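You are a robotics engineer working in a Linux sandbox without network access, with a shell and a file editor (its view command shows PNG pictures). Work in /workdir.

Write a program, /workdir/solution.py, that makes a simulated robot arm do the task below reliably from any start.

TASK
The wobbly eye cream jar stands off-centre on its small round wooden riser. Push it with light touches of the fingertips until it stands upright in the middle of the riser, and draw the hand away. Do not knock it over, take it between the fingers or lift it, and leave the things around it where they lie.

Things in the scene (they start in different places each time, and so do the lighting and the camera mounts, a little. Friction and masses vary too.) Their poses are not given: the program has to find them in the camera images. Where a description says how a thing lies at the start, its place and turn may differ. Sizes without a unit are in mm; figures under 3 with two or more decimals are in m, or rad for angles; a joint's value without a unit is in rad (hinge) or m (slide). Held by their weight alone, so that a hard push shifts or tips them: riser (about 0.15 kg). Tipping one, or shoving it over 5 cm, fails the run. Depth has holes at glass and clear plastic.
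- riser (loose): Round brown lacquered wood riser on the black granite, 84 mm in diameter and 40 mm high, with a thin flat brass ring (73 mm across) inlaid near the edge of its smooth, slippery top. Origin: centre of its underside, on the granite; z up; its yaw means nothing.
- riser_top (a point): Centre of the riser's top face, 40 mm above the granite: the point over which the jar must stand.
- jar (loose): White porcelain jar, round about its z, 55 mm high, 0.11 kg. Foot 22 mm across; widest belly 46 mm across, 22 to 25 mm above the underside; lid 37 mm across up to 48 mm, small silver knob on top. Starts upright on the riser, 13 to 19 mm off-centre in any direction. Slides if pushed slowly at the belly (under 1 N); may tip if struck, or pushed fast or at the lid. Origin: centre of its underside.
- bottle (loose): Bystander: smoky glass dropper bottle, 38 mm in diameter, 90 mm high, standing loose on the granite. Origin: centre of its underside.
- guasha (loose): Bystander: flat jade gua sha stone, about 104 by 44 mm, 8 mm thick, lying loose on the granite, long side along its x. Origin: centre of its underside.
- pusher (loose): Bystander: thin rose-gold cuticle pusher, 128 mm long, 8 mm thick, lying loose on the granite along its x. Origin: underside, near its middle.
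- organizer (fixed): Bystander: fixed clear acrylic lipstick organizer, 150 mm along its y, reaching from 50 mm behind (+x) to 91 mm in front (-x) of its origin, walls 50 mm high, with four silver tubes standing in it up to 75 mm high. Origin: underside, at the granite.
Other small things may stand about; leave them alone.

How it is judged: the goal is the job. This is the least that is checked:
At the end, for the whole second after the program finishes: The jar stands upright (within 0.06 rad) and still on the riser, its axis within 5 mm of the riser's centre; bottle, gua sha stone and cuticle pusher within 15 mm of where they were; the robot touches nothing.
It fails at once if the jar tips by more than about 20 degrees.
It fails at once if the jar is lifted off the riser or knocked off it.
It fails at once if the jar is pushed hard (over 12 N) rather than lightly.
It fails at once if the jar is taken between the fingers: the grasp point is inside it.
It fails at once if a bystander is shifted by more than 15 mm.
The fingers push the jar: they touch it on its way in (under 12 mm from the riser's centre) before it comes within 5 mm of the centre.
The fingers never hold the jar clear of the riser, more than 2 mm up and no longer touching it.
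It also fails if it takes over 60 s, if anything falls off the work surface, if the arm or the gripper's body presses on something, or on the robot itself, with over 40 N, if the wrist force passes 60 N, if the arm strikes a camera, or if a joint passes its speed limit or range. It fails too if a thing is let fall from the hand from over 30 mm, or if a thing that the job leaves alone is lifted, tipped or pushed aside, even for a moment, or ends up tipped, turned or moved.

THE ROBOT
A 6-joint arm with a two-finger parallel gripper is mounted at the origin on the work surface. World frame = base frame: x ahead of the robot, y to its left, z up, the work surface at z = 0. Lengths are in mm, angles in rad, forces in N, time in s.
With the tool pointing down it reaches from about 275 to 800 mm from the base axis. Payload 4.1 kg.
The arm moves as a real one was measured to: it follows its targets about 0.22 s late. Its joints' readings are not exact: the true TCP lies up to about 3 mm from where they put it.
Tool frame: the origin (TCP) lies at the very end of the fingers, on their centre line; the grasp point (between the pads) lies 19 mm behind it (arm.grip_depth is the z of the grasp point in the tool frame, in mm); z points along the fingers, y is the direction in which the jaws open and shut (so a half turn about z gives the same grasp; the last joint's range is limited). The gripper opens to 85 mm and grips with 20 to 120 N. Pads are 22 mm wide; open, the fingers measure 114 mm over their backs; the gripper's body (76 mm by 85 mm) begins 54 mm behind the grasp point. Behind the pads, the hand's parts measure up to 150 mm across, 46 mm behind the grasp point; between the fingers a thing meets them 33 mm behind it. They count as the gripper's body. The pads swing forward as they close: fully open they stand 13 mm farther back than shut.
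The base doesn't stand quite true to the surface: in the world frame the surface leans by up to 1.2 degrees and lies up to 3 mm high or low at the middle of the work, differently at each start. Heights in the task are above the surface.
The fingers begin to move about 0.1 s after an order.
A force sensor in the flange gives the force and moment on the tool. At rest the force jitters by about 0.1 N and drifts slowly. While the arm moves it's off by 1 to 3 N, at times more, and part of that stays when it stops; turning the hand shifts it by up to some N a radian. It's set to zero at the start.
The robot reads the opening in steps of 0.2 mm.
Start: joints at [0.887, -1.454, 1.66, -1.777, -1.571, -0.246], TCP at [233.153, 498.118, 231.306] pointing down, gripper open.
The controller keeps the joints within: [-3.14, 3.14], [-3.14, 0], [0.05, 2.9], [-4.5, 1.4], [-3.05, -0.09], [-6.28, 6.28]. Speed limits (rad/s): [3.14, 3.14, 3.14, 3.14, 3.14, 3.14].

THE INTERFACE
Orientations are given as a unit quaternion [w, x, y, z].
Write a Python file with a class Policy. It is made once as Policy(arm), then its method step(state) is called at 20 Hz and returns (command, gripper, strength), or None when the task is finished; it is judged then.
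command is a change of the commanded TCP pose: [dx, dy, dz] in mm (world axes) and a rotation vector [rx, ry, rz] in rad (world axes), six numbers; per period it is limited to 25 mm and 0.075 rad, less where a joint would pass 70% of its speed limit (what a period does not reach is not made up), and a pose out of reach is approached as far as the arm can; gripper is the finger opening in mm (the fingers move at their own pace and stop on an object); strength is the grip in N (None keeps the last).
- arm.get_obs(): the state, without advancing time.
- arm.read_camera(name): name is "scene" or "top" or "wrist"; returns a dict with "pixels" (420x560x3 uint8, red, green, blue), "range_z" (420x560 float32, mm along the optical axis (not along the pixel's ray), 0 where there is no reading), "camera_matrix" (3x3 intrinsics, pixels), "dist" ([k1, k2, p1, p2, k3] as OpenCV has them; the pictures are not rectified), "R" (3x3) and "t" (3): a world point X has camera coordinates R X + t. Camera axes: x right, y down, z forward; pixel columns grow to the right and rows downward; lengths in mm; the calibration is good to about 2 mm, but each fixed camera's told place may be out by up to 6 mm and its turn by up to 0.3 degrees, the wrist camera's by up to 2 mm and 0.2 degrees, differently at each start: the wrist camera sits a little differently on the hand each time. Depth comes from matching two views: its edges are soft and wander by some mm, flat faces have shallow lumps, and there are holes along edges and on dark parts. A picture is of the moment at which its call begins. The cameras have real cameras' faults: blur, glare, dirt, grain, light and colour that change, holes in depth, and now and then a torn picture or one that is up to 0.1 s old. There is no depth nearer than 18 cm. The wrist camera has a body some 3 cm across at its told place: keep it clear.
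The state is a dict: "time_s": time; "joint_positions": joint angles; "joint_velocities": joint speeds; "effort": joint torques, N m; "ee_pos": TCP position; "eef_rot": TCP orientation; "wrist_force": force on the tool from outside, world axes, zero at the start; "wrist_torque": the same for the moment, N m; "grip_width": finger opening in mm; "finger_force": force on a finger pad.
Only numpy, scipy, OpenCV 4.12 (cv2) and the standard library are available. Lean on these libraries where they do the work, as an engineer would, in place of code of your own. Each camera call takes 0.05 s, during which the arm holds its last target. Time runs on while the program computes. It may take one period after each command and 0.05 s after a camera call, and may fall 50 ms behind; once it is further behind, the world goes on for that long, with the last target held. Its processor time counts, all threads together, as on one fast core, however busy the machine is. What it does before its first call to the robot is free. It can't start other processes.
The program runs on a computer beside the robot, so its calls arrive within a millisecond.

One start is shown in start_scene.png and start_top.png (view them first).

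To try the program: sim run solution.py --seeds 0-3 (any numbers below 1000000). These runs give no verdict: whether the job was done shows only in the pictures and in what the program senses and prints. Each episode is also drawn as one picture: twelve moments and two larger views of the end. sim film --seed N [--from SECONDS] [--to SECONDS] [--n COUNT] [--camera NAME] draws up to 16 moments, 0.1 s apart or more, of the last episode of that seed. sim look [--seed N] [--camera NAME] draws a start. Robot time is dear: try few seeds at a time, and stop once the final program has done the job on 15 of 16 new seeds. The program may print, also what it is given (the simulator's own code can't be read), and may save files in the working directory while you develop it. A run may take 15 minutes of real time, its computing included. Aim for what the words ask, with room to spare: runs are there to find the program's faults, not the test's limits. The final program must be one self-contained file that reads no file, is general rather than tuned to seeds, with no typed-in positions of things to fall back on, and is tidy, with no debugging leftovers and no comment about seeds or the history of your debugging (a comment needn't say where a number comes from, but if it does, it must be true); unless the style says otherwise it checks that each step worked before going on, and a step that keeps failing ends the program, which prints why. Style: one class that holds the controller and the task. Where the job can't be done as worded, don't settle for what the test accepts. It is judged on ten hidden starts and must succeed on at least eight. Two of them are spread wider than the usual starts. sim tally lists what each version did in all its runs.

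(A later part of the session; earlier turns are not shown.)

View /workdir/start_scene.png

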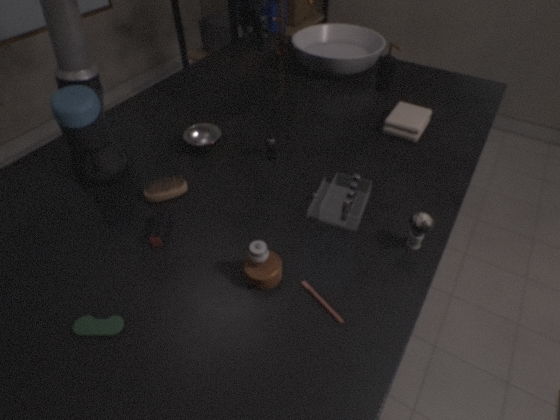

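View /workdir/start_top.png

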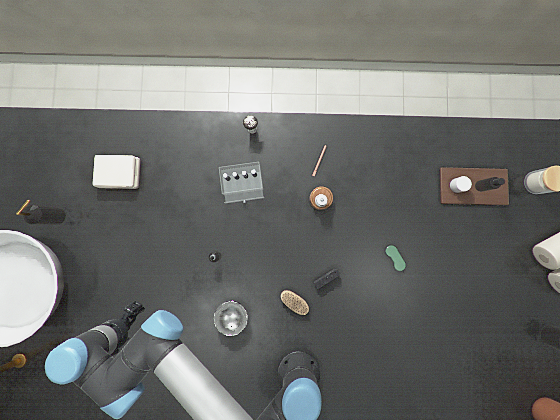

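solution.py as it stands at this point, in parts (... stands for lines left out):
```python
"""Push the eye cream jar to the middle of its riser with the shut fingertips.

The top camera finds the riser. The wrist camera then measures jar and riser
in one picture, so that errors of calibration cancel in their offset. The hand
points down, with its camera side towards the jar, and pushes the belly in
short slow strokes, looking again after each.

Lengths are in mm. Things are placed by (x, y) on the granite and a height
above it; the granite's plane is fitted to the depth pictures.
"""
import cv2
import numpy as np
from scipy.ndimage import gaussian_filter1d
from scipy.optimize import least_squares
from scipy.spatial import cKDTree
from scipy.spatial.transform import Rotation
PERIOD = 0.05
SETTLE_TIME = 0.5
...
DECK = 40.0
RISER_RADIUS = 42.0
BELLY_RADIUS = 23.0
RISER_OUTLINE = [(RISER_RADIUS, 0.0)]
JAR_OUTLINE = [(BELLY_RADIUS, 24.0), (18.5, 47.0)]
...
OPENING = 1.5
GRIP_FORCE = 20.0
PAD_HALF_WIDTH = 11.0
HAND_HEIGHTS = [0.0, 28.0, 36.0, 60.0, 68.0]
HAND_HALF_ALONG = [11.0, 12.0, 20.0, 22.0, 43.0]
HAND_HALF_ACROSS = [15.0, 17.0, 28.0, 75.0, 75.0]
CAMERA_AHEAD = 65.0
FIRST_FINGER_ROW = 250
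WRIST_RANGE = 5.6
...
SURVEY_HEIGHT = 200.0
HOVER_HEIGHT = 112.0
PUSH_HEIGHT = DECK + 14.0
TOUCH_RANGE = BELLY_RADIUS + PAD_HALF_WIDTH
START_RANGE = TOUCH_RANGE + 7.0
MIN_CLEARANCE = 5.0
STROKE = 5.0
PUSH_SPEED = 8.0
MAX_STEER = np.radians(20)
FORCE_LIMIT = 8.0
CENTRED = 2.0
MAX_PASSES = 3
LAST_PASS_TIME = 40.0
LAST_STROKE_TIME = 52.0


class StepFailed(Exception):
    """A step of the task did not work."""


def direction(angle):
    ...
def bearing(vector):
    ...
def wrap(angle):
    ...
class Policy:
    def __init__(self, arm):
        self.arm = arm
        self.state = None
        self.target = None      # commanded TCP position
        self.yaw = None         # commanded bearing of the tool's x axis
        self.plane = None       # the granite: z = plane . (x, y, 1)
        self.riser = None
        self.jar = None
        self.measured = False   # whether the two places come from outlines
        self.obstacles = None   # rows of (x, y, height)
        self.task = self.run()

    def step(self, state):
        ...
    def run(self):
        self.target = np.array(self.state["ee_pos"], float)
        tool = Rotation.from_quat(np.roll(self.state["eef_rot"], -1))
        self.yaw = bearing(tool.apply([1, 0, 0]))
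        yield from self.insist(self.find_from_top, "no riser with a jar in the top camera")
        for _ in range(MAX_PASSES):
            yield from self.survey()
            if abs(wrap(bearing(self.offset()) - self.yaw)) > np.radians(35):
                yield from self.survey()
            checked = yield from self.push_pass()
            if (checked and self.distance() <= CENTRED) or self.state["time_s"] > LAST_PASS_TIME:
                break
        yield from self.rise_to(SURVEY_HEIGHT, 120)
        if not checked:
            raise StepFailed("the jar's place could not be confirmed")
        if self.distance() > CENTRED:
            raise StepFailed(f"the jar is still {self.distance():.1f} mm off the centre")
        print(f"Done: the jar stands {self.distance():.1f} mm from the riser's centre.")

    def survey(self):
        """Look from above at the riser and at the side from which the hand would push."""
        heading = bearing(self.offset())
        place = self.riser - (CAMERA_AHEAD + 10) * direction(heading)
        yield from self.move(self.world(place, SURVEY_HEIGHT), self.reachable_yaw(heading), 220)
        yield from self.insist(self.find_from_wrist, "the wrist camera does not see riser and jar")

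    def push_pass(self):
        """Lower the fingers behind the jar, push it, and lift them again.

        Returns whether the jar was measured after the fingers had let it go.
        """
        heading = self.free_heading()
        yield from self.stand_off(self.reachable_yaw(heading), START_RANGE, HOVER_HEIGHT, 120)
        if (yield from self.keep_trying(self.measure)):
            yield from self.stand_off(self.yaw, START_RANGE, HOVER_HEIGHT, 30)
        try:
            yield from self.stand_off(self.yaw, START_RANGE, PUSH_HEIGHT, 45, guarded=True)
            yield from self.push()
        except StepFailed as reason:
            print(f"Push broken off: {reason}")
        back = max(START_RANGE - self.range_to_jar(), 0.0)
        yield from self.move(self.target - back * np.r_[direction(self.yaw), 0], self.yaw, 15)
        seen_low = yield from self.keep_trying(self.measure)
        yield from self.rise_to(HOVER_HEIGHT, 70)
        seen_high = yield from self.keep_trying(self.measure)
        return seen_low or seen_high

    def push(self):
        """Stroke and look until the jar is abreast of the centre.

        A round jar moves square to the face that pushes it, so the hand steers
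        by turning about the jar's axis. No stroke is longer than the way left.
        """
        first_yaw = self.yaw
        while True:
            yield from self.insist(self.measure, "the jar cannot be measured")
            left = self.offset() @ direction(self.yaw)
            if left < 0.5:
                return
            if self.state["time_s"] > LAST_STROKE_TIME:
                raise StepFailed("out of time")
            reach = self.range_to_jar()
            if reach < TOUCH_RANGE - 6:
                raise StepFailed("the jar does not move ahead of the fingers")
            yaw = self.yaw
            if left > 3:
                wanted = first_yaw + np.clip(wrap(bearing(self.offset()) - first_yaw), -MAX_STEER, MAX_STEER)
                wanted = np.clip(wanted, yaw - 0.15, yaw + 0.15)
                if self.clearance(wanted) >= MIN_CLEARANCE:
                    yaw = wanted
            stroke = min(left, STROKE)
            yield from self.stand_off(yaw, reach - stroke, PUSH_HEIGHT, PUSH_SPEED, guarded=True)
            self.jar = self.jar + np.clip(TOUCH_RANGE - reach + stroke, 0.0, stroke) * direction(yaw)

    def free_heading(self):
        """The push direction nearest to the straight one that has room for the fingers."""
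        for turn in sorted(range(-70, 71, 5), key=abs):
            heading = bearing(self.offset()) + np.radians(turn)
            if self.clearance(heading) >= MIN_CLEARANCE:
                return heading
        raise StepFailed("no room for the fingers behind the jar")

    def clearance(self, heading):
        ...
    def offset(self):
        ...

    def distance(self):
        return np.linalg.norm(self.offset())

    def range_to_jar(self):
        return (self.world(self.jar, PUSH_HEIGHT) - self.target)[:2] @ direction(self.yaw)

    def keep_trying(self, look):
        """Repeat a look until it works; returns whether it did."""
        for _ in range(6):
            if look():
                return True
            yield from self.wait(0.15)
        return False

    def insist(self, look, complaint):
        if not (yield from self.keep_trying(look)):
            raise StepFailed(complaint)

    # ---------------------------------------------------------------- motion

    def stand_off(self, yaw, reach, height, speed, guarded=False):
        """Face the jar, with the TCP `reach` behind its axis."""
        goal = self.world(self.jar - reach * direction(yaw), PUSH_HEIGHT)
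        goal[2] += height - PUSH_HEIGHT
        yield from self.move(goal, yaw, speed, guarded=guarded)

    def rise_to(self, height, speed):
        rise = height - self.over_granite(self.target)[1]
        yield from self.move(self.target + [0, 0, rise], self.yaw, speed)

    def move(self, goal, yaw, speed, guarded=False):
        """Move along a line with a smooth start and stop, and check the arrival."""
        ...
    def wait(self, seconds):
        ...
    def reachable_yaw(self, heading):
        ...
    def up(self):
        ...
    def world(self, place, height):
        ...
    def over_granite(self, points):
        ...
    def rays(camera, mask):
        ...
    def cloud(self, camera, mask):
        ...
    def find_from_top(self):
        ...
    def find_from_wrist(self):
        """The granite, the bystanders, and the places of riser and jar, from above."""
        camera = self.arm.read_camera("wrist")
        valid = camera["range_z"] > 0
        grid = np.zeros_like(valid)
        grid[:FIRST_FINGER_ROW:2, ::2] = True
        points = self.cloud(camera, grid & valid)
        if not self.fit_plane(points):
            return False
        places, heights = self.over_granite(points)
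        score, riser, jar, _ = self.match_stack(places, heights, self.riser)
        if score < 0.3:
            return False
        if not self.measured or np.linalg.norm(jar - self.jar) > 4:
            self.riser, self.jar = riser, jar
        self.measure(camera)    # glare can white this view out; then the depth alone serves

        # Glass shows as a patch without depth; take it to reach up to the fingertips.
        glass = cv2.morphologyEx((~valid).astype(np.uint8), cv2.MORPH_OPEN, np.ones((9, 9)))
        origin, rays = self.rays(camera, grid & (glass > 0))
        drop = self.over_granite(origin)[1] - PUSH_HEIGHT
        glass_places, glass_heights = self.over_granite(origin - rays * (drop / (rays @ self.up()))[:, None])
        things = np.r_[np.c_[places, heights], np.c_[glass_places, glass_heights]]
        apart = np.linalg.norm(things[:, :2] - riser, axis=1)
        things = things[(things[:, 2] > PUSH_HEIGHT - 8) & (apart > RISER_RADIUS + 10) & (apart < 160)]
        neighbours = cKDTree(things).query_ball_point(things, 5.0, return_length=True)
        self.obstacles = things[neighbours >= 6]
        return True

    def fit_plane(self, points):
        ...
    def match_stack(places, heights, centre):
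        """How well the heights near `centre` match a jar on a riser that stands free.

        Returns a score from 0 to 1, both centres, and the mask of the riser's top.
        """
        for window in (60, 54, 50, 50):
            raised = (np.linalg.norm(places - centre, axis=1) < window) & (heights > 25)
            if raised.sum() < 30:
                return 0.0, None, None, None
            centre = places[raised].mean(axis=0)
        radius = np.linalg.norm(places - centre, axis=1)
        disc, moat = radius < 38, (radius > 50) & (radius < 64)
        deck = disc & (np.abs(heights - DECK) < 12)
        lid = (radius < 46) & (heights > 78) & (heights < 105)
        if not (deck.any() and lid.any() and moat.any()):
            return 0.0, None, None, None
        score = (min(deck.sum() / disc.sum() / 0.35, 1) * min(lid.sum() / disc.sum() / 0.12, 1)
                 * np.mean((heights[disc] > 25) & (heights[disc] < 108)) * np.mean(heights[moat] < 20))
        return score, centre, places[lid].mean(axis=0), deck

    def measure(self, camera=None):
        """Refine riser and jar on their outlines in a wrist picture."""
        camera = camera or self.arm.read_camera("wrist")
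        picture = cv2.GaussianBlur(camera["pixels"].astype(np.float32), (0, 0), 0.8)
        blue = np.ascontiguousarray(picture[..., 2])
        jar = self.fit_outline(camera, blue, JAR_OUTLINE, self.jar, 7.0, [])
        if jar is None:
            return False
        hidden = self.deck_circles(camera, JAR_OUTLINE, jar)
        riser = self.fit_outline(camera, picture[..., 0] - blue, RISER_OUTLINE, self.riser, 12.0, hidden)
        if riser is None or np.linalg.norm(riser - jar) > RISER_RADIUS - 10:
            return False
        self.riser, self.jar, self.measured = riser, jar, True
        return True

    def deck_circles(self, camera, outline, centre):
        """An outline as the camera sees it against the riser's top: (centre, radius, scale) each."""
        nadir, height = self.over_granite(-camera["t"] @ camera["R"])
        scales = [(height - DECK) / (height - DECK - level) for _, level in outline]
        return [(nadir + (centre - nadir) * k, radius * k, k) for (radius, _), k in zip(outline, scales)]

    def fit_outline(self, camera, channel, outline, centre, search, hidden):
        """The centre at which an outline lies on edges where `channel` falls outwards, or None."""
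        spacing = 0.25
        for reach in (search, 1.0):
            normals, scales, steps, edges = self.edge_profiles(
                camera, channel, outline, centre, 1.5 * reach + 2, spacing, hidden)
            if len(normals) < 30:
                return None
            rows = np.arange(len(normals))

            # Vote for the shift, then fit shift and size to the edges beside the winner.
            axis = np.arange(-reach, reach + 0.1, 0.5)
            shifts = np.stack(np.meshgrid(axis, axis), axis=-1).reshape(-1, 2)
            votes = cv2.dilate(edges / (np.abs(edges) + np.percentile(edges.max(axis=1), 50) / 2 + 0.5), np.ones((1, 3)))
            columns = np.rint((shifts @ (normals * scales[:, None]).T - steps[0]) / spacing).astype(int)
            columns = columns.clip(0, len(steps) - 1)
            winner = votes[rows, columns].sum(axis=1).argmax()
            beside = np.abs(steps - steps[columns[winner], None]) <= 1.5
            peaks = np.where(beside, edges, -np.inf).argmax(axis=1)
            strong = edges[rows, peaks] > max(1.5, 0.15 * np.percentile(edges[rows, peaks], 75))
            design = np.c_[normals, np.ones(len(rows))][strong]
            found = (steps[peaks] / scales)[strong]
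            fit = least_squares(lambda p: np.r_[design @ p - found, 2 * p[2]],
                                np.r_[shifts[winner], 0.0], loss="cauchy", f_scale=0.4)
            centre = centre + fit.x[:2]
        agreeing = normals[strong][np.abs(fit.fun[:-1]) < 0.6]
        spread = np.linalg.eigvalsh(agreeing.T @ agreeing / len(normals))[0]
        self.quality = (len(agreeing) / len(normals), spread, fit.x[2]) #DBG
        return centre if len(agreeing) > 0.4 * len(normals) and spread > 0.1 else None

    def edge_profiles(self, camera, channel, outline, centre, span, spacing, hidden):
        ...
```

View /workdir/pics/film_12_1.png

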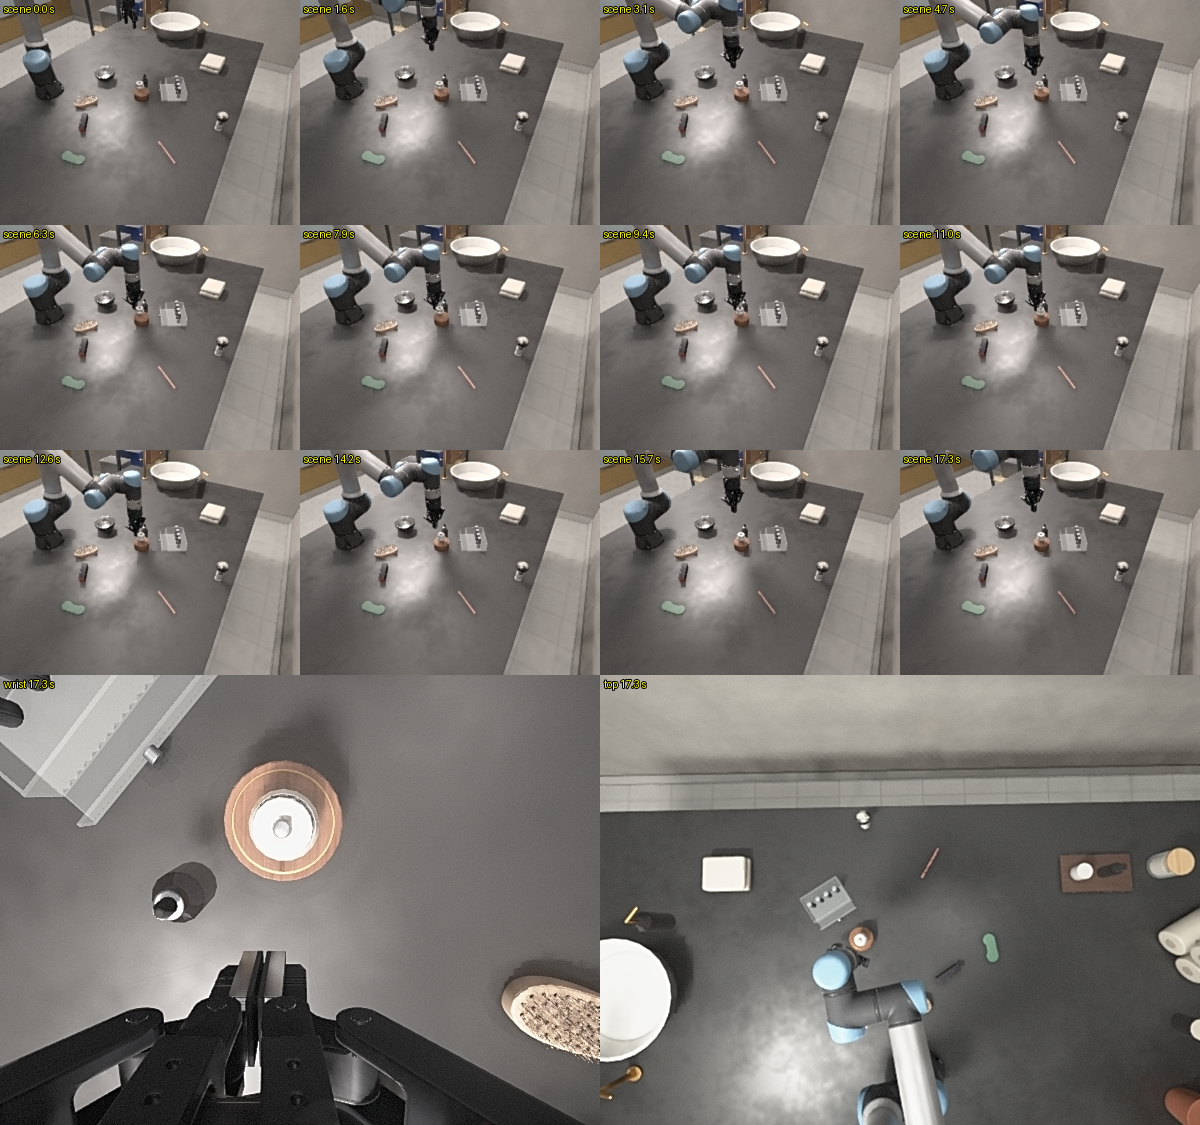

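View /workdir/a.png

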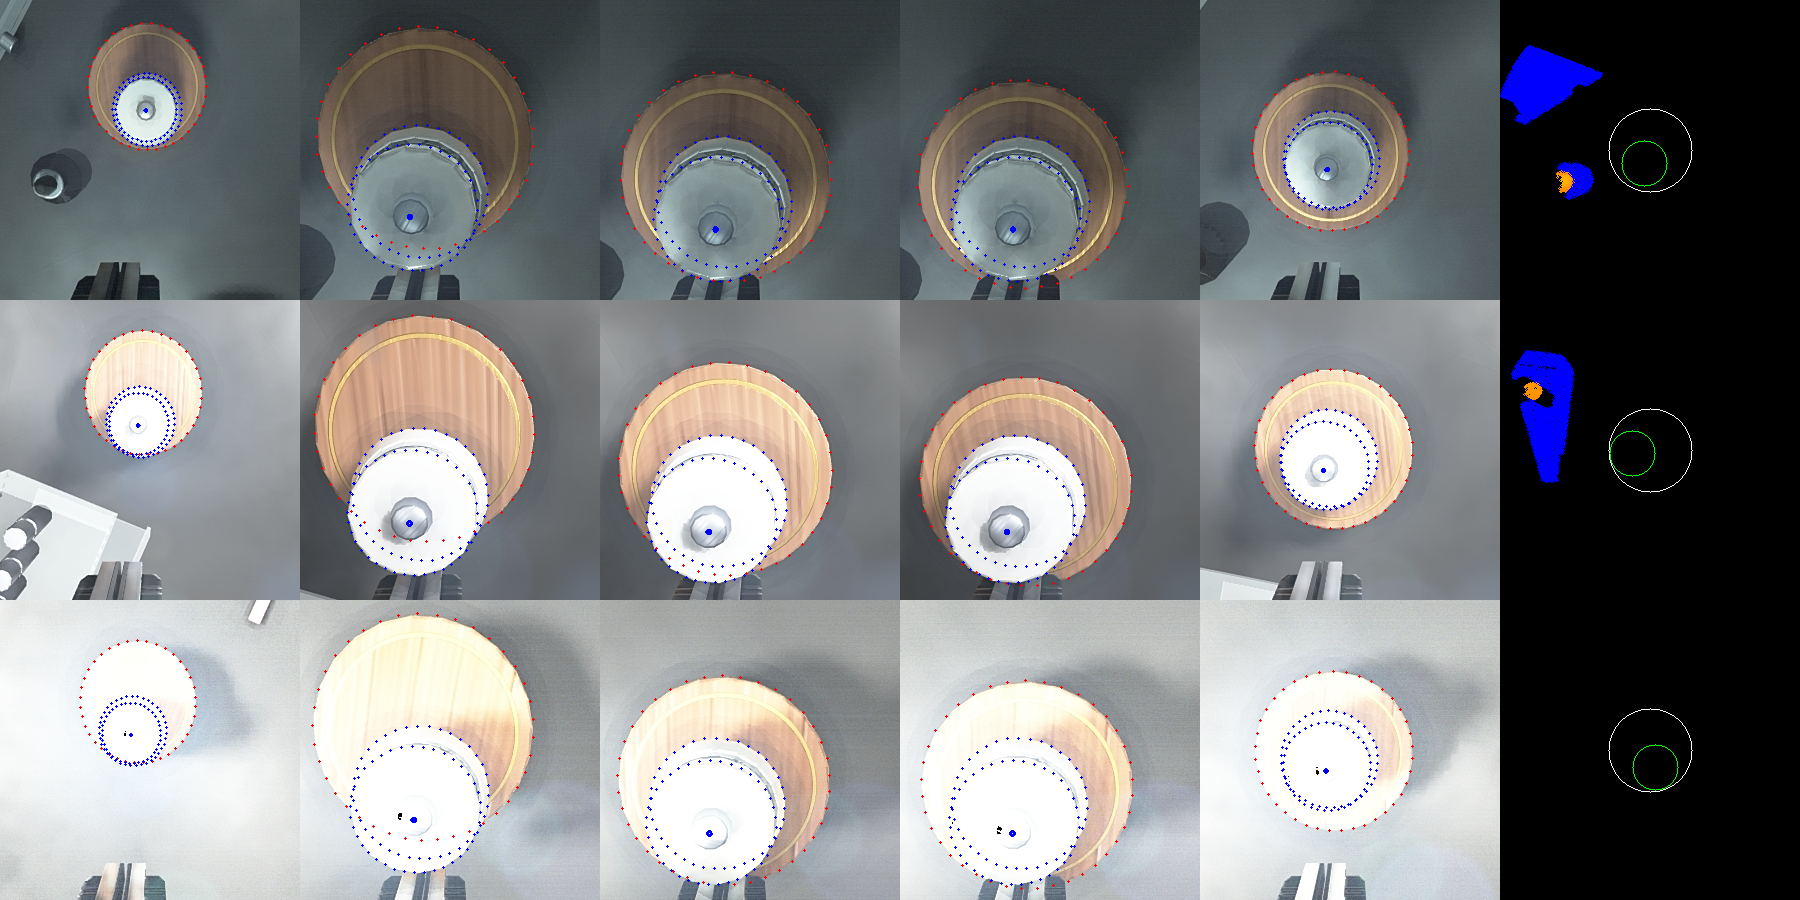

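```bash
cd /workdir; python3 - <<'E'
s=open('solution.py').read()
def rep(a,b):
    global s
    assert s.count(a)==1,a
    s=s.replace(a,b)
a=s.index('    def push(self)'); b=s.index('    def free_heading')
s=s[:a]+'''    def push(self):
        """Stroke and look until the jar is abreast of the centre.

        No stroke is longer than the way left, so the jar cannot overshoot. A
        little sideways motion of the fingers drags a straying jar back on line.
        """
        ahead, aside = direction(self.yaw), direction(self.yaw + np.pi / 2)
        steered = 0.0
        while True:
            yield from self.insist(self.measure, "the jar cannot be measured")
            left, stray = self.offset() @ ahead, self.offset() @ aside
            if left < 0.5:
                return
            if self.state["time_s"] > LAST_STROKE_TIME:
                raise StepFailed("out of time")
            gap = self.range_to_jar() - TOUCH_RANGE
            if gap < -6:
                raise StepFailed("the jar does not move ahead of the fingers")
            stroke = min(left, STROKE)
            steer = 0.0
            if gap < 2 and abs(stray) < 4:
                steer = np.clip(1.5 * stray, -0.4 * stroke, 0.4 * stroke)
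                steer = np.clip(steered + steer, -MAX_STEER, MAX_STEER) - steered
            steered += steer
            goal = self.target + np.r_[stroke * ahead + steer * aside, 0]
            yield from self.move(goal, self.yaw, PUSH_SPEED, guarded=True)
            self.jar = self.jar + np.clip(stroke - gap, 0, stroke) * ahead

'''+s[b:]
rep('MAX_STEER = np.radians(20)','MAX_STEER = 3.0')
rep('''        heading = self.free_heading()
        yield from self.stand_off(self.reachable_yaw(heading), START_RANGE, HOVER_HEIGHT, 120)
''','''        yield from self.stand_off(self.free_heading(), HOVER_HEIGHT, 120)
''')
rep('self.stand_off(self.yaw, START_RANGE, HOVER_HEIGHT, 30)','self.stand_off(self.free_heading(), HOVER_HEIGHT, 30)')
rep('self.stand_off(self.yaw, START_RANGE, PUSH_HEIGHT','self.stand_off(self.yaw, PUSH_HEIGHT')
a=s.index('    def stand_off'); b=s.index('    def rise_to')
s=s[:a]+'''    def stand_off(self, heading, height, speed, guarded=False):
        """Face the jar along `heading`, with the fingers a little behind it."""
        goal = self.world(self.jar - START_RANGE * direction(heading), PUSH_HEIGHT)
        goal[2] += height - PUSH_HEIGHT
        yield from self.move(goal, self.reachable_yaw(heading), speed, guarded)

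'''+s[b:]
rep('''        riser = self.fit_outline(camera, picture[..., 0] - blue, RISER_OUTLINE, self.riser, 12.0, hidden)
''','''        riser = self.fit_outline(camera, red - blue, RISER_OUTLINE, self.riser, 12.0, hidden)
        if riser is None:   # overexposed wood has no colour left
            riser = self.fit_outline(camera, red, RISER_OUTLINE, self.riser, 12.0, hidden)
''')
rep('''        picture = cv2.GaussianBlur(camera["pixels"].astype(np.float32), (0, 0), 0.8)
        blue = np.ascontiguousarray(picture[..., 2])
''','''        red, _, blue = cv2.split(cv2.GaussianBlur(camera["pixels"].astype(np.float32), (0, 0), 0.8))
''')
open('solution.py','w').write(s)
E
cat > stress.py <<'E'
import pickle,glob,cv2,numpy as np
from solution import *
rng=np.random.default_rng(0)
def tear(i):
    i=i.copy(); r=rng.integers(60,240); i[r:]=np.roll(i[r:],rng.integers(8,25),1); return i
M={'same':lambda i:i,'x1.2':lambda i:i*1.2,'x1.5':lambda i:i*1.5,'x2':lambda i:i*2,'x.3':lambda i:i*.3+rng.normal(0,3,i.shape),'noise':lambda i:i+rng.normal(0,14,i.shape),'blur':lambda i:cv2.GaussianBlur(i,(0,0),3),'tear':tear,'junk':lambda i:128+rng.normal(0,14,i.shape)}
for n,m in M.items():
    out=[]
    for f in sorted(glob.glob('d/r*.pkl')):
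        E=[];fail=0
        for c,pl,pre,r,j,ok,_ in pickle.load(open(f,'rb')):
            if not ok: continue
            p=Policy(None);p.plane=pl;p.riser=r+rng.uniform(-3,3,2);p.jar=j+rng.uniform(-3,3,2)
            c=dict(c,pixels=m(c['pixels'].astype('f4')).clip(0,255).astype('u1'))
            if p.measure(c):E.append(np.linalg.norm(p.offset()-(r-j)))
            else: fail+=1
        out.append('f%d e%.1f'%(fail,max(E,default=0)))
    print(n,out)
E
python3 stress.py
```

```bash
cd /workdir; cat solution.py dbg.txt > dev.py; sim run dev.py --seeds 5,9,11,23 | cut -c1-150
```

```text
same ['f0 e0.2', 'f0 e0.0', 'f0 e0.0']
x1.2 ['f0 e0.1', 'f0 e0.3', 'f3 e0.3']
x1.5 ['f0 e0.1', 'f1 e0.7', 'f8 e0.4']
x2 ['f0 e0.3', 'f4 e0.3', 'f11 e0.0']
x.3 ['f0 e0.1', 'f0 e0.1', 'f1 e0.3']
noise ['f0 e0.2', 'f0 e0.2', 'f0 e0.4']
blur ['f0 e1.3', 'f0 e0.3', 'f1 e0.2']
tear ['f0 e8.8', 'f0 e5.0', 'f0 e6.1']
junk ['f1 e19.5', 'f2 e18.5', 'f1 e14.2']
```

```text
seed 5: ran (17.82 s, 0.37 s of it while the program computed)
  peaks (forces smoothed over 0.04 s; joint_speed as a share of its limit): {'wrist_N': 0.77, 'joint_speed': 0.29}
  printed:
    4.2 ok1 z199 yaw95 left 13.02 lat 1.07 range 61.9 side -1.6 [636.16 -51.73] [ 0.78  0.33 -0.41] [ 1.    0.5  -0.54]
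    obst 0 clear inf turn 0.0
    5.7 ok1 z112 yaw100 left 13.02 lat -0.15 range 41.3 side -0.5 [636.79 -51.36] [ 0.9   0.42 -0.57] [ 1.    0.42 -0.65]
    obst 0 clear inf turn 0.0
    8.3 ok1 z54 yaw99 left 13.05 lat 0.05 range 41.0 side -0.5 [637.22 -51.22] [ 0.93  0.46 -0.6 ] [ 1.    0.4  -0.78]
    9.5 ok1 z54 yaw99 left 13.06 lat 0.07 range 36.1 side -0.5 [637.2 -51.2] [ 0.95  0.45 -0.59] [ 1.    0.4  -0.78]
    10.7 ok1 z54 yaw99 left 8.40 lat 0.19 range 35.8 side -0.7 [637.23 -51.14] [ 0.96  0.46 -0.57] [ 1.    0.4  -0.78]
    11.9 ok1 z54 yaw99 left 3.55 lat 0.39 range 35.7 side -1.2 [637.24 -51.05] [ 0.97  0.46 -0.53] [ 1.    0.41 -0.78]
    12.9 ok1 z54 yaw99 left 0.10 lat 0.57 range 35.6 side -1.9 [637.22 -51.03] [ 0.98  0.46 -0.55] [ 0.95  0.41 -0.77]
    13.8 ok1 z54 yaw99 left 0.04 lat 0.55 range 40.9 side -1.9 [637.22 -51.2 ] [ 0.95  0.45 -0.56] [ 0.93  0.43 -0.76]
    15.2 ok1 z112 yaw99 left 0.05 lat 0.57 range 40.8 side -1.5 [636.82 -51.33] [ 0.92  0.44 -0.53] [ 1.    0.5  -0.66]
    Done: the jar stands 0.6 mm from the riser's centre.
seed 9: ran (18.82 s, 0.12 s of it while the program computed)
  peaks (forces smoothed over 0.04 s; joint_speed as a share of its limit): {'wrist_N': 0.74, 'joint_speed': 0.21}
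  printed:
    4.0 ok1 z193 yaw-75 left 17.07 lat 1.96 range 63.0 side -12.9 [ 694.57 -146.88] [0.9  0.43 0.04] [ 1.    0.43 -0.26]
    obst 0 clear inf turn 0.0
    5.3 ok1 z112 yaw-69 left 17.04 lat 0.12 range 41.0 side 0.2 [ 694.81 -146.6 ] [ 0.94  0.45 -0.23] [ 1.    0.4  -0.38]
    obst 0 clear inf turn 0.0
    7.9 ok1 z54 yaw-68 left 17.04 lat -0.18 range 41.0 side 0.5 [ 695.1  -146.47] [ 0.92  0.45 -0.34] [ 1.    0.33 -0.42]
    9.1 ok1 z54 yaw-68 left 17.09 lat -0.10 range 35.9 side 0.4 [ 695.1  -146.45] [ 0.92  0.44 -0.32] [ 1.    0.39 -0.42]
    10.3 ok1 z54 yaw-68 left 14.27 lat -0.21 range 33.8 side 0.6 [ 695.05 -146.5 ] [ 0.91  0.45 -0.34] [ 1.    0.4  -0.41]
    11.5 ok1 z54 yaw-68 left 9.31 lat -0.25 range 33.7 side 1.0 [ 695.04 -146.52] [ 0.94  0.45 -0.3 ] [ 1.    0.4  -0.42]
    12.7 ok1 z54 yaw-68 left 4.34 lat -0.31 range 33.7 side 1.4 [ 695.01 -146.52] [ 0.93  0.45 -0.25] [ 1.    0.41 -0.41]
    13.8 ok1 z54 yaw-68 left 0.08 lat -0.63 range 33.7 side 2.1 [ 695.01 -146.57] [ 0.96  0.44 -0.25] [ 0.92  0.37 -0.43]
    14.8 ok1 z54 yaw-68 left -0.04 lat -0.55 range 41.0 side 2.2 [ 695.06 -146.4 ] [ 0.98  0.46 -0.3 ] [ 0.93  0.43 -0.43]
    16.2 ok1 z112 yaw-68 left -0.04 lat -0.45 range 41.0 side 1.8 [ 694.77 -146.52] [ 0.94  0.45 -0.2 ] [ 1.    0.5  -0.38]
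    Done: the jar stands 0.5 mm from the riser's centre.
seed 11: ran (18.92 s, 0.23 s of it while the program computed)
  peaks (forces smoothed over 0.04 s; joint_speed as a share of its limit): {'wrist_N': 0.67, 'joint_speed': 0.26}
  printed:
    4.0 ok1 z201 yaw40 left 13.83 lat -3.85 range 61.2 side -4.0 [598.87 -91.99] [ 0.9   0.44 -0.02] [ 0.95  0.47 -0.24]
    obst 0 clear inf turn 0.0
    5.3 ok1 z112 yaw24 left 14.08 lat 0.13 range 41.6 side 0.3 [599.02 -91.46] [ 0.94  0.46 -0.22] [ 1.    0.42 -0.43]
    obst 0 clear inf turn 0.0
    7.9 ok1 z54 yaw25 left 13.91 lat -0.14 range 41.6 side 0.1 [599.42 -91.32] [ 0.96  0.47 -0.42] [ 1.    0.4  -0.58]
    9.1 ok1 z54 yaw25 left 13.95 lat -0.13 range 36.6 side 0.1 [599.45 -91.33] [ 0.91  0.44 -0.42] [ 1.    0.4  -0.57]
    10.3 ok1 z54 yaw25 left 13.40 lat -0.16 range 32.2 side 0.1 [599.51 -91.32] [ 0.91  0.45 -0.39] [ 1.    0.4  -0.55]
    11.5 ok1 z54 yaw25 left 8.49 lat -0.19 range 32.1 side 0.3 [599.53 -91.36] [ 0.91  0.43 -0.33] [ 1.    0.4  -0.52]
    12.7 ok1 z54 yaw25 left 3.60 lat 0.09 range 32.1 side 0.3 [599.6  -91.35] [ 0.94  0.44 -0.31] [ 1.    0.41 -0.51]
    13.8 ok1 z54 yaw25 left -0.02 lat 0.05 range 32.1 side 0.2 [599.59 -91.36] [ 0.98  0.45 -0.31] [ 0.93  0.38 -0.47]
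    14.9 ok1 z54 yaw25 left -0.08 lat 0.04 range 41.0 side 0.2 [599.55 -91.4 ] [ 1.    0.46 -0.35] [ 0.95  0.45 -0.52]
    16.3 ok1 z112 yaw25 left -0.03 lat -0.03 range 40.5 side 0.2 [599.17 -91.63] [ 0.99  0.49 -0.2 ] [ 0.99  0.49 -0.34]
    Done: the jar stands 0.0 mm from the riser's centre.
seed 23: ran (18.34 s, 0.24 s of it while the program computed)
  peaks (forces smoothed over 0.04 s; joint_speed as a share of its limit): {'wrist_N': 0.65, 'joint_speed': 0.23}
  printed:
    3.3 ok1 z197 yaw45 left 16.65 lat 1.81 range 57.5 side -1.1 [603.77  92.05] [ 0.96  0.48 -0.09] [ 0.89  0.42 -0.15]
    obst 189 clear 158.29606287217936 turn 0.0
    4.6 ok1 z112 yaw51 left 16.66 lat 0.09 range 41.8 side -0.3 [604.44  92.46] [ 0.98  0.48 -0.28] [ 1.    0.41 -0.51]
    obst 189 clear 158.23689965825076 turn 0.0
    7.2 ok1 z54 yaw51 left 16.53 lat -0.01 range 41.5 side -0.1 [604.79  92.71] [ 0.98  0.47 -0.44] [ 1.    0.35 -0.7 ]
    8.4 ok1 z54 yaw51 left 16.59 lat -0.03 range 36.5 side -0.1 [604.86  92.73] [ 0.98  0.46 -0.43] [ 1.    0.4  -0.72]
    9.6 ok1 z54 yaw51 left 14.71 lat -0.04 range 33.5 side -0.1 [604.89  92.76] [ 0.98  0.46 -0.48] [ 1.    0.4  -0.72]
    10.8 ok1 z54 yaw51 left 9.83 lat -0.01 range 33.4 side -0.1 [604.97  92.8 ] [ 0.98  0.46 -0.41] [ 1.   0.4 -0.7]
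    12.0 ok1 z54 yaw51 left 4.87 lat 0.03 range 33.4 side -0.2 [605.01  92.81] [ 0.98  0.46 -0.4 ] [ 1.    0.41 -0.7 ]
    13.2 ok1 z54 yaw51 left 0.06 lat 0.05 range 33.4 side -0.3 [605.05  92.84] [ 0.98  0.46 -0.4 ] [ 0.91  0.39 -0.68]
    14.3 ok1 z54 yaw51 left -0.05 lat 0.08 range 41.0 side -0.3 [604.98  92.72] [ 0.99  0.47 -0.49] [ 0.95  0.45 -0.72]
    15.7 ok1 z112 yaw51 left 0.03 lat -0.02 range 40.4 side -0.3 [604.69  92.27] [ 0.96  0.47 -0.09] [ 0.91  0.42 -0.07]
    Done: the jar stands 0.0 mm from the riser's centre.
seed 5 drawn, picture: /workdir/pics/film_16_5.png
seed 9 drawn, picture: /workdir/pics/film_16_9.png
seed 11 drawn, picture: /workdir/pics/film_16_11.png
seed 23 drawn, picture: /workdir/pics/film_16_23.png
4 run
```

```bash
cd /workdir; python3 - <<'E'
s=open('solution.py').read()
def rep(a,b):
    global s
    assert s.count(a)==1,a
    s=s.replace(a,b)
a=s.index('    def measure('); b=s.index('    def deck_circles')
s=s[:a]+'''    def measure(self):
        """Refine riser and jar; two wrist pictures must agree, as one may be torn or old."""
        fits = []
        for _ in range(2):
            fits.append(self.fit_picture(self.arm.read_camera("wrist")))
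            if fits[-1] is None:
                return False
        if np.abs(fits[0] - fits[1]).max() > 0.8:
            return False
        self.riser, self.jar = np.mean(fits, axis=0)
        self.measured = True
        return True

    def fit_picture(self, camera):
        """The places of riser and jar from their outlines in one picture, or None."""
        red, _, blue = cv2.split(cv2.GaussianBlur(camera["pixels"].astype(np.float32), (0, 0), 0.8))
        jar = self.fit_outline(camera, blue, JAR_OUTLINE, self.jar, 7.0, [])
        if jar is None:
            return None
        hidden = self.deck_circles(camera, JAR_OUTLINE, jar)
        for channel in (red - blue, red):   # overexposed wood has no colour left
            riser = self.fit_outline(camera, channel, RISER_OUTLINE, self.riser, 12.0, hidden)
            if riser is not None and np.linalg.norm(riser - jar) < RISER_RADIUS - 10:
                return np.array([riser, jar])
        return None

'''+s[b:]
rep('''        if not self.measured or np.linalg.norm(jar - self.jar) > 4:
            self.riser, self.jar = riser, jar
        self.measure(camera)    # glare can white this view out; then the depth alone serves
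''','''        as_expected = np.linalg.norm(jar - self.jar) < 3
        if not (self.measured and as_expected):
            self.riser, self.jar = riser, jar
''')
rep('''        self.obstacles = things[neighbours >= 6]
        return True''','''        self.obstacles = things[neighbours >= 6]

        # Glare can white this view out; depth that bears out an earlier look then serves.
        return self.measure() or as_expected''')
rep('''        score = (min(deck.sum() / disc.sum() / 0.35, 1) * min(lid.sum() / disc.sum() / 0.12, 1)
''','''        cells = np.unique(np.floor(places[disc] / 8) @ [1, 1000])
        solid = min(len(cells) * 8 ** 2 / (np.pi * 38 ** 2), 1) ** 2
        score = (solid * min(deck.sum() / disc.sum() / 0.35, 1) * min(lid.sum() / disc.sum() / 0.12, 1)
''')
rep('''            strong = edges[rows, peaks] > max(1.5, 0.15 * np.percentile(edges[rows, peaks], 75))
''','''            if noise is None:
                noise = np.median(np.abs(edges))
            strong = edges[rows, peaks] > max(1.5, 3 * noise, 0.15 * np.percentile(edges[rows, peaks], 75))
''')
rep('        spacing = 0.25\n','        spacing, noise = 0.25, None\n')
rep('''            votes = cv2.dilate(edges / (np.abs(edges) + np.percentile(edges.max(axis=1), 50) / 2 + 0.5), np.ones((1, 3)))
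''','''            typical = np.median(edges.max(axis=1).clip(1))
            votes = cv2.dilate(edges / (np.abs(edges) + typical / 2), np.ones((1, 3)))
''')
rep('LAST_PASS_TIME = 40.0','LAST_PASS_TIME = 38.0')
rep('LAST_STROKE_TIME = 52.0','LAST_STROKE_TIME = 50.0')
rep('        self.quality = (len(agreeing) / len(normals), spread, fit.x[2]) #DBG\n','')
open('solution.py','w').write(s)
s=open('stress.py').read()
s=s.replace("if p.measure(c):E.append(np.linalg.norm(p.offset()-(r-j)))","x=p.fit_picture(c)\n            if x is not None:E.append(np.linalg.norm(x[0]-x[1]-(r-j)))")
open('stress.py','w').write(s)
E
python3 stress.py
python3 - <<'E'
import pickle,glob,sys
sys.path.insert(0,'/workdir')
from solution import *
class A:
    def read_camera(s,n): return s.c
class P(Policy):
    def match_stack(s,*a):
        r=Policy.match_stack(*a)
        if r[0]>0.05: s.L[tuple(np.round(r[1]/40))]=round(float(r[0]),2)
        return r
for f in sorted(glob.glob('/workdir/d/p*.pkl')):
    a=A();p=P(a);p.L={};a.c=pickle.load(open(f,'rb'))['top'];print(p.find_from_top(),p.riser.round(),sorted(p.L.values())[::-1])
for f in sorted(glob.glob('/workdir/d/r*.pkl')):
    l=pickle.load(open(f,'rb'))[0];a=A();p=P(a);p.L={};a.c=l[0];p.riser,p.jar=l[3]+8,l[4]+8;print(p.find_from_wrist(),p.L.values(),(l[2][1]-l[4]).round(1))
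E
cat > dbg.txt <<'E'

np.set_printoptions(precision=2,suppress=True)
Base=Policy
class Policy(Base):
    fake=None
    def measure(s):
        ok=super().measure(); u=direction(s.yaw); o=s.offset()
        print('%.1f ok%d z%.0f yaw%.0f left %.2f lat %.2f range %.1f'%(s.state['time_s'],ok,s.over_granite(s.target)[1],np.degrees(s.yaw),o@u,u[0]*o[1]-u[1]*o[0],s.range_to_jar()),s.riser)
        return ok
    def find_from_wrist(s):
        ok=super().find_from_wrist()
        if ok:
            if s.fake is None:
                c=s.riser-78*s.offset()/s.distance(); a=direction(np.linspace(0,6.28,60)).T
                s.fake=np.r_[np.c_[c+19*a,np.full(60,55)],np.c_[c+9*a,np.full(60,90)]]
            s.obstacles=np.r_[s.obstacles,s.fake]
        return ok
    def free_heading(s):
        h=super().free_heading(); print('clear',s.clearance(bearing(s.offset())),'turn',np.degrees(h-bearing(s.offset())).round()); return h
E
cat solution.py dbg.txt > dev.py; sim run dev.py --seeds 0,3
```

```text
same ['f0 e0.2', 'f0 e0.0', 'f0 e0.0', 'f0 e0.1', 'f0 e0.0', 'f0 e0.1', 'f0 e0.0']
x1.2 ['f0 e0.2', 'f0 e0.3', 'f0 e0.4', 'f3 e0.3', 'f0 e0.3', 'f0 e0.0', 'f4 e0.6']
x1.5 ['f0 e0.2', 'f1 e0.6', 'f0 e0.6', 'f9 e0.4', 'f1 e0.5', 'f0 e0.2', 'f9 e0.1']
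x2 ['f0 e0.3', 'f4 e0.3', 'f3 e0.3', 'f11 e0.0', 'f2 e0.3', 'f0 e0.5', 'f10 e0.0']
x.3 ['f0 e0.2', 'f0 e0.1', 'f0 e0.1', 'f0 e0.2', 'f0 e0.2', 'f0 e0.1', 'f0 e0.2']
noise ['f0 e0.3', 'f0 e0.4', 'f0 e0.2', 'f2 e0.2', 'f0 e0.2', 'f0 e0.6', 'f0 e0.3']
blur ['f0 e1.1', 'f0 e0.3', 'f0 e0.2', 'f1 e0.2', 'f0 e0.2', 'f0 e1.0', 'f0 e0.2']
tear ['f0 e7.0', 'f0 e9.0', 'f1 e9.7', 'f0 e6.7', 'f0 e6.1', 'f0 e6.8', 'f0 e7.9']
junk ['f10 e0.0', 'f10 e0.0', 'f10 e0.0', 'f11 e0.0', 'f10 e0.0', 'f9 e0.0', 'f10 e0.0']
True [561. -88.] [0.99, 0.12]
True [470. 218.] [1.0, 0.85, 0.15, 0.08]
True [611.  -2.] [0.99, 0.16]
True [465.  48.] [0.99, 0.15]
True [635. -49.] [1.0, 0.17]
True [563. -62.] [0.99, 0.1]
True dict_values([1.0]) [ 0.2 -0.2]
True dict_values([1.0]) [ 0.2 -0.3]
True dict_values([1.0]) [0.5 0.2]
True dict_values([1.0]) [0.5 0. ]
True dict_values([1.0]) [0.2 0.2]
True dict_values([1.0]) [-0.2  0.4]
True dict_values([1.0]) [ 0.2 -0.5]
seed 0: ran (33.82 s, 0.12 s of it while the program computed)
  peaks (forces smoothed over 0.04 s; joint_speed as a share of its limit): {'wrist_N': 0.66, 'joint_speed': 0.46}
  printed:
    3.5 ok1 z200 yaw27 left 17.78 lat -3.37 range 49.0 [602.6   -6.84]
    clear 0.0 turn -45.0
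    5.3 ok0 z112 yaw-28 left 12.80 lat 12.80 range 41.0 [602.6   -6.84]
    5.5 ok1 z112 yaw-28 left 12.77 lat 12.79 range 41.0 [603.17  -5.79]
    clear 0.0 turn -45.0
    8.1 ok0 z54 yaw-28 left 12.78 lat 12.78 range 41.0 [603.17  -5.79]
    8.4 ok1 z54 yaw-28 left 12.40 lat 12.79 range 41.5 [603.24  -5.82]
    9.6 ok1 z54 yaw-28 left 12.45 lat 12.77 range 36.5 [603.26  -5.92]
    10.9 ok1 z54 yaw-28 left 11.30 lat 12.65 range 32.6 [603.22  -5.97]
    12.1 ok1 z54 yaw-28 left 6.46 lat 12.36 range 32.5 [603.28  -5.97]
    13.4 ok1 z54 yaw-28 left 1.74 lat 11.99 range 32.4 [603.42  -6.14]
    14.2 ok1 z54 yaw-28 left -0.08 lat 11.91 range 32.4 [603.35  -6.12]
    15.4 ok1 z54 yaw-28 left -0.08 lat 11.96 range 41.0 [603.43  -5.96]
    16.9 ok0 z112 yaw-28 left -0.08 lat 11.96 range 41.0 [603.43  -5.96]
    17.1 ok1 z112 yaw-28 left -0.24 lat 11.72 range 40.7 [603.01  -5.83]
    19.5 ok0 z200 yaw63 left 11.73 lat 0.00 range 64.4 [603.01  -5.83]
    clear 19.188821556992416 turn 0.0
    20.9 ok1 z112 yaw63 left 11.77 lat -0.09 range 40.0 [603.86  -7.35]
    clear 20.251264733475594 turn 0.0
    23.5 ok1 z54 yaw62 left 11.50 lat -0.05 range 41.2 [604.4   -7.67]
    24.8 ok1 z54 yaw62 left 11.66 lat 0.01 range 36.3 [604.44  -7.48]
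    26.0 ok1 z54 yaw62 left 10.10 lat -0.15 range 32.8 [604.5   -7.54]
    27.3 ok1 z54 yaw62 left 5.24 lat -0.51 range 32.7 [604.51  -7.48]
    28.5 ok1 z54 yaw62 left 0.43 lat -0.96 range 32.5 [604.54  -7.49]
    29.7 ok1 z54 yaw62 left 0.33 lat -0.90 range 41.0 [604.47  -7.59]
    31.2 ok1 z112 yaw62 left 0.39 lat -0.91 range 40.6 [603.88  -7.63]
    Done: the jar stands 1.0 mm from the riser's centre.
seed 3: ran (32.21 s, 0.06 s of it while the program computed)
  peaks (forces smoothed over 0.04 s; joint_speed as a share of its limit): {'wrist_N': 0.65, 'joint_speed': 0.53}
  printed:
    3.9 ok1 z200 yaw185 left 12.34 lat 5.19 range 63.3 [557.33 -89.8 ]
    clear 0.0 turn -45.0
    5.3 ok1 z112 yaw162 left 9.62 lat 9.85 range 40.9 [557.4  -89.35]
    clear 0.0 turn 40.0
    9.6 ok1 z54 yaw248 left 9.91 lat -8.51 range 41.2 [557.78 -89.08]
    10.9 ok1 z54 yaw248 left 9.88 lat -8.50 range 36.4 [557.69 -89.2 ]
    12.1 ok1 z54 yaw248 left 7.22 lat -8.21 range 34.1 [557.67 -89.22]
    13.4 ok1 z54 yaw248 left 2.28 lat -7.99 range 34.1 [557.59 -89.29]
    14.3 ok1 z54 yaw248 left 0.28 lat -7.76 range 33.9 [557.56 -89.32]
    15.4 ok1 z54 yaw248 left -0.00 lat -8.07 range 41.1 [557.63 -89.18]
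    16.8 ok1 z112 yaw248 left 0.08 lat -8.18 range 41.1 [557.55 -89.22]
    19.2 ok1 z200 yaw159 left 8.25 lat 0.03 range 64.8 [557.02 -89.78]
    clear 21.56830197774319 turn 0.0
    20.6 ok1 z112 yaw159 left 8.32 lat 0.38 range 40.9 [557.22 -89.35]
    clear 18.667603977211783 turn 0.0
    23.3 ok1 z54 yaw162 left 8.04 lat -0.15 range 41.0 [557.72 -88.82]
    24.5 ok1 z54 yaw162 left 8.03 lat -0.17 range 36.0 [557.66 -88.84]
    25.8 ok1 z54 yaw162 left 5.14 lat 0.11 range 34.0 [557.6  -88.82]
    27.0 ok1 z54 yaw162 left 0.31 lat 0.48 range 33.9 [557.51 -88.75]
    28.1 ok1 z54 yaw162 left 0.43 lat 0.49 range 40.8 [557.6  -88.72]
    29.6 ok1 z112 yaw162 left 0.48 lat 0.53 range 40.9 [557.34 -89.06]
    Done: the jar stands 0.7 mm from the riser's centre.
seed 0 drawn, picture: /workdir/pics/film_18_0.png
seed 3 drawn, picture: /workdir/pics/film_18_3.png
2 run
```

```bash
cd /workdir; cat > t.py <<'E'
import pickle,glob
from solution import *
np.set_printoptions(precision=1,suppress=True)
class A:
    def read_camera(s,n): return s.c
L=[pickle.load(open(f,'rb'))[0][0::3] for f in sorted(glob.glob('d/r*.pkl'))]
L+=[(pickle.load(open(f,'rb'))[0][1][1],pickle.load(open(f,'rb'))[1]) for f in sorted(glob.glob('d/q*.pkl'))]
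for l in L:
    a=A();p=Policy(a);c=a.c=l[0];p.riser=l[1];p.jar=l[1]+50;p.find_from_wrist()
    g=np.zeros((420,560),bool);g[:250:2,::2]=1
    pl,h=p.over_granite(p.cloud(c,g&(c['range_z']>0)))
    _,r,j,_=p.match_stack(pl,h,p.riser)
    d=np.linalg.norm(pl-r,axis=1)
    out=[]
    for lo,hi in((12,28),(8,32)):
      rim=pl[(h>lo)&(h<hi)&(d<52)&(np.linalg.norm(pl-j,axis=1)>30)]
      f=least_squares(lambda q:np.linalg.norm(rim-q[:2],axis=1)-q[2],np.r_[r,42],loss='soft_l1').x
      out+=[len(rim),f[:2]-p.riser,f[2].round(1),'off err',np.linalg.norm(f[:2]-j-p.offset()).round(1)]
    print(p.measured,r-p.riser,j-p.jar,*out)
o=pickle.load(open(sorted(glob.glob('d/p*.pkl'))[1],'rb'))
class P(Policy):
    def match_stack(s,*a):
        r=Policy.match_stack(*a)
        if r[0]>0.3: print(round(r[0],2),r[1],end='; ')
        return r
a=A();a.c=o['top'];P(a).find_from_top()
E
python3 t.py
```

```text
True [ 1.3 -1. ] [ 0.2 -0.2] 83 [ 1.2 -0.3] 44.4 off err 1.0 154 [ 1.3 -0.2] 44.6 off err 1.0
True [-0.  -1.9] [ 0.2 -0.3] 90 [0.9 0. ] 44.8 off err 0.8 157 [ 1.1 -0. ] 44.9 off err 1.0
True [1.7 0.5] [0.5 0.2] 91 [0.3 0.8] 44.7 off err 0.6 168 [0.2 0.6] 44.7 off err 0.5
True [1.9 0.4] [0.5 0. ] 74 [-1.1 -0. ] 45.0 off err 1.6 134 [-0.9  0.4] 45.0 off err 1.4
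True [1.6 0.8] [0.2 0.2] 70 [-0.7  1.6] 44.0 off err 1.7 151 [-0.8  1. ] 44.6 off err 1.3
True [0.3 2.1] [-0.2  0.4] 91 [-0.9  0.5] 44.3 off err 0.6 149 [-0.9  0.3] 44.4 off err 0.6
True [ 0.2 -1.8] [ 0.2 -0.5] 73 [ 0.6 -1.1] 44.5 off err 0.7 135 [ 0.8 -0.9] 44.7 off err 0.7
True [3. 1.] [1.  0.6] 79 [-1.9 -0.7] 44.8 off err 3.2 143 [-1.9 -0.7] 44.9 off err 3.2
True [2.6 1.1] [0.9 0.3] 93 [-0.4 -0.2] 44.4 off err 1.4 166 [-1.  -0.2] 44.6 off err 1.9
True [2.1 0.5] [1.6 0. ] 80 [-2.2 -0.8] 45.0 off err 3.9 156 [-2.2 -0.8] 44.9 off err 3.9
1.0 [469.6 218.3]; 1.0 [469.6 218.3]; 1.0 [469.6 218.3]; 0.85 [464.5 231.5]; 1.0 [469.6 218.3]; 1.0 [469.6 218.3]; 1.0 [469.6 218.3]; 1.0 [469.6 218.3]; 1.0 [469.6 218.3]; 1.0 [469.6 218.3];
```

```bash
cd /workdir; python3 - <<'E'
s=open('solution.py').read()
def rep(a,b):
    global s
    assert s.count(a)==1,a
    s=s.replace(a,b)
a=s.index('        for _ in range(MAX_PASSES)'); b=s.index('        if self.distance() > CENTRED:\n            raise')
s=s[:a]+'''        for _ in range(MAX_PASSES):
            yield from self.survey(bearing(self.offset()))
            if abs(wrap(bearing(self.offset()) - self.yaw)) > np.radians(35):
                yield from self.survey(bearing(self.offset()))
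            yield from self.push_pass()
            if not self.measured:
                yield from self.survey(self.yaw)
            if self.distance() <= CENTRED or self.state["time_s"] > LAST_PASS_TIME:
                break
        yield from self.rise_to(SURVEY_HEIGHT, 120)
'''+s[b:]
rep('def survey(self):','def survey(self, heading):')
rep('        heading = bearing(self.offset())\n        place','        place')
rep('''lift them again.

        Returns whether the jar was measured after the fingers had let it go.
        """''','''lift them again."""''')
rep('''        seen_low = yield from self.keep_trying(self.measure)
''','''        self.measured = False
        yield from self.keep_trying(self.measure)
''')
rep('''        seen_high = yield from self.keep_trying(self.measure)
        return seen_low or seen_high
''','''        yield from self.keep_trying(self.measure)
''')
rep('''            yield from self.insist(self.measure, "the jar cannot be measured")
''','''            yield from self.keep_trying(self.measure)
''')
rep('''back on line.
''','''back on line.
        While glare hides the jar, it is taken to move with the fingers.
''')
rep('''    def keep_trying(self, look):
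        """Repeat a look until it works; returns whether it did."""
        for _ in range(6):''','''    def keep_trying(self, look, tries=3):
        """Repeat a look until it works; returns whether it did."""
        for _ in range(tries):''')
rep('self.keep_trying(look))','self.keep_trying(look, tries=8))')
rep('# whether the two places come from outlines','# whether outlines gave the two places since the last push')
rep('CENTRED = 2.0','CENTRED = 2.5')
rep('LAST_STROKE_TIME = 50.0','LAST_STROKE_TIME = 48.0')
rep('LAST_PASS_TIME = 38.0','LAST_PASS_TIME = 36.0')
rep('short slow strokes, looking again after each.\n','short slow strokes, looking again after each. Where glare whites out the\npictures, the strokes follow the depth reading, and depth checks the result.\n')
open('solution.py','w').write(s)
E
cat > dbg.txt <<'E'

np.set_printoptions(precision=2,suppress=True)
Base=Policy
class Policy(Base):
    def measure(s):
        x=s.fit_picture(s.arm.read_camera('wrist'))
        print('%.1f z%.0f believed'%(s.state['time_s'],s.over_granite(s.target)[1]),s.offset(),'outline',None if x is None else x[0]-x[1])
        return False
E
cat solution.py dbg.txt > dev.py; sim run dev.py --seeds 5,11 | awk '!/believed/ || NR%3==0'
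```

```text
seed 5: ran (23.35 s)
  peaks (forces smoothed over 0.04 s; joint_speed as a share of its limit): {'wrist_N': 1.41, 'joint_speed': 0.29}
  printed:
    5.5 z112 believed [-1.74 14.88] outline [-1.97 12.87]
    8.0 z54 believed [-1.74 14.88] outline [-2.09 12.86]
    9.7 z54 believed [-1.74 14.88] outline [-2.07 12.92]
    11.4 z54 believed [-1.39 11.9 ] outline [-1.46  8.43]
    13.2 z54 believed [-0.81  6.93] outline [-0.78  3.6 ]
    14.9 z54 believed [-0.23  1.97] outline [-0.04 -1.28]
    16.3 z54 believed [0. 0.] outline [ 0.27 -3.22]
    17.9 z54 believed [0. 0.] outline [ 0.18 -3.25]
    19.9 z112 believed [0. 0.] outline [ 0.23 -3.31]
    Done: the jar stands 2.2 mm from the riser's centre.
seed 11: ran (23.82 s, 0.07 s of it while the program computed)
  peaks (forces smoothed over 0.04 s; joint_speed as a share of its limit): {'wrist_N': 1.4, 'joint_speed': 0.26}
  printed:
    5.5 z112 believed [14.29  6.37] outline [12.81  5.89]
    7.9 z54 believed [14.29  6.37] outline [12.7  5.7]
    9.6 z54 believed [14.29  6.37] outline [12.74  5.76]
    11.4 z54 believed [11.55  5.15] outline [12.33  5.57]
    13.1 z54 believed [6.98 3.12] outline [7.8  3.52]
    14.9 z54 believed [2.42 1.08] outline [3.25 1.48]
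    16.3 z54 believed [ 0. -0.] outline [0.9  0.41]
    17.9 z54 believed [ 0. -0.] outline [0.81 0.39]
    19.9 z112 believed [ 0. -0.] outline [0.87 0.31]
    21.4 z200 believed [ 2.42 -0.23] outline [1.08 0.23]
    Done: the jar stands 2.3 mm from the riser's centre.
seed 5 drawn, picture: /workdir/pics/film_20_5.png
seed 11 drawn, picture: /workdir/pics/film_20_11.png
2 run
```

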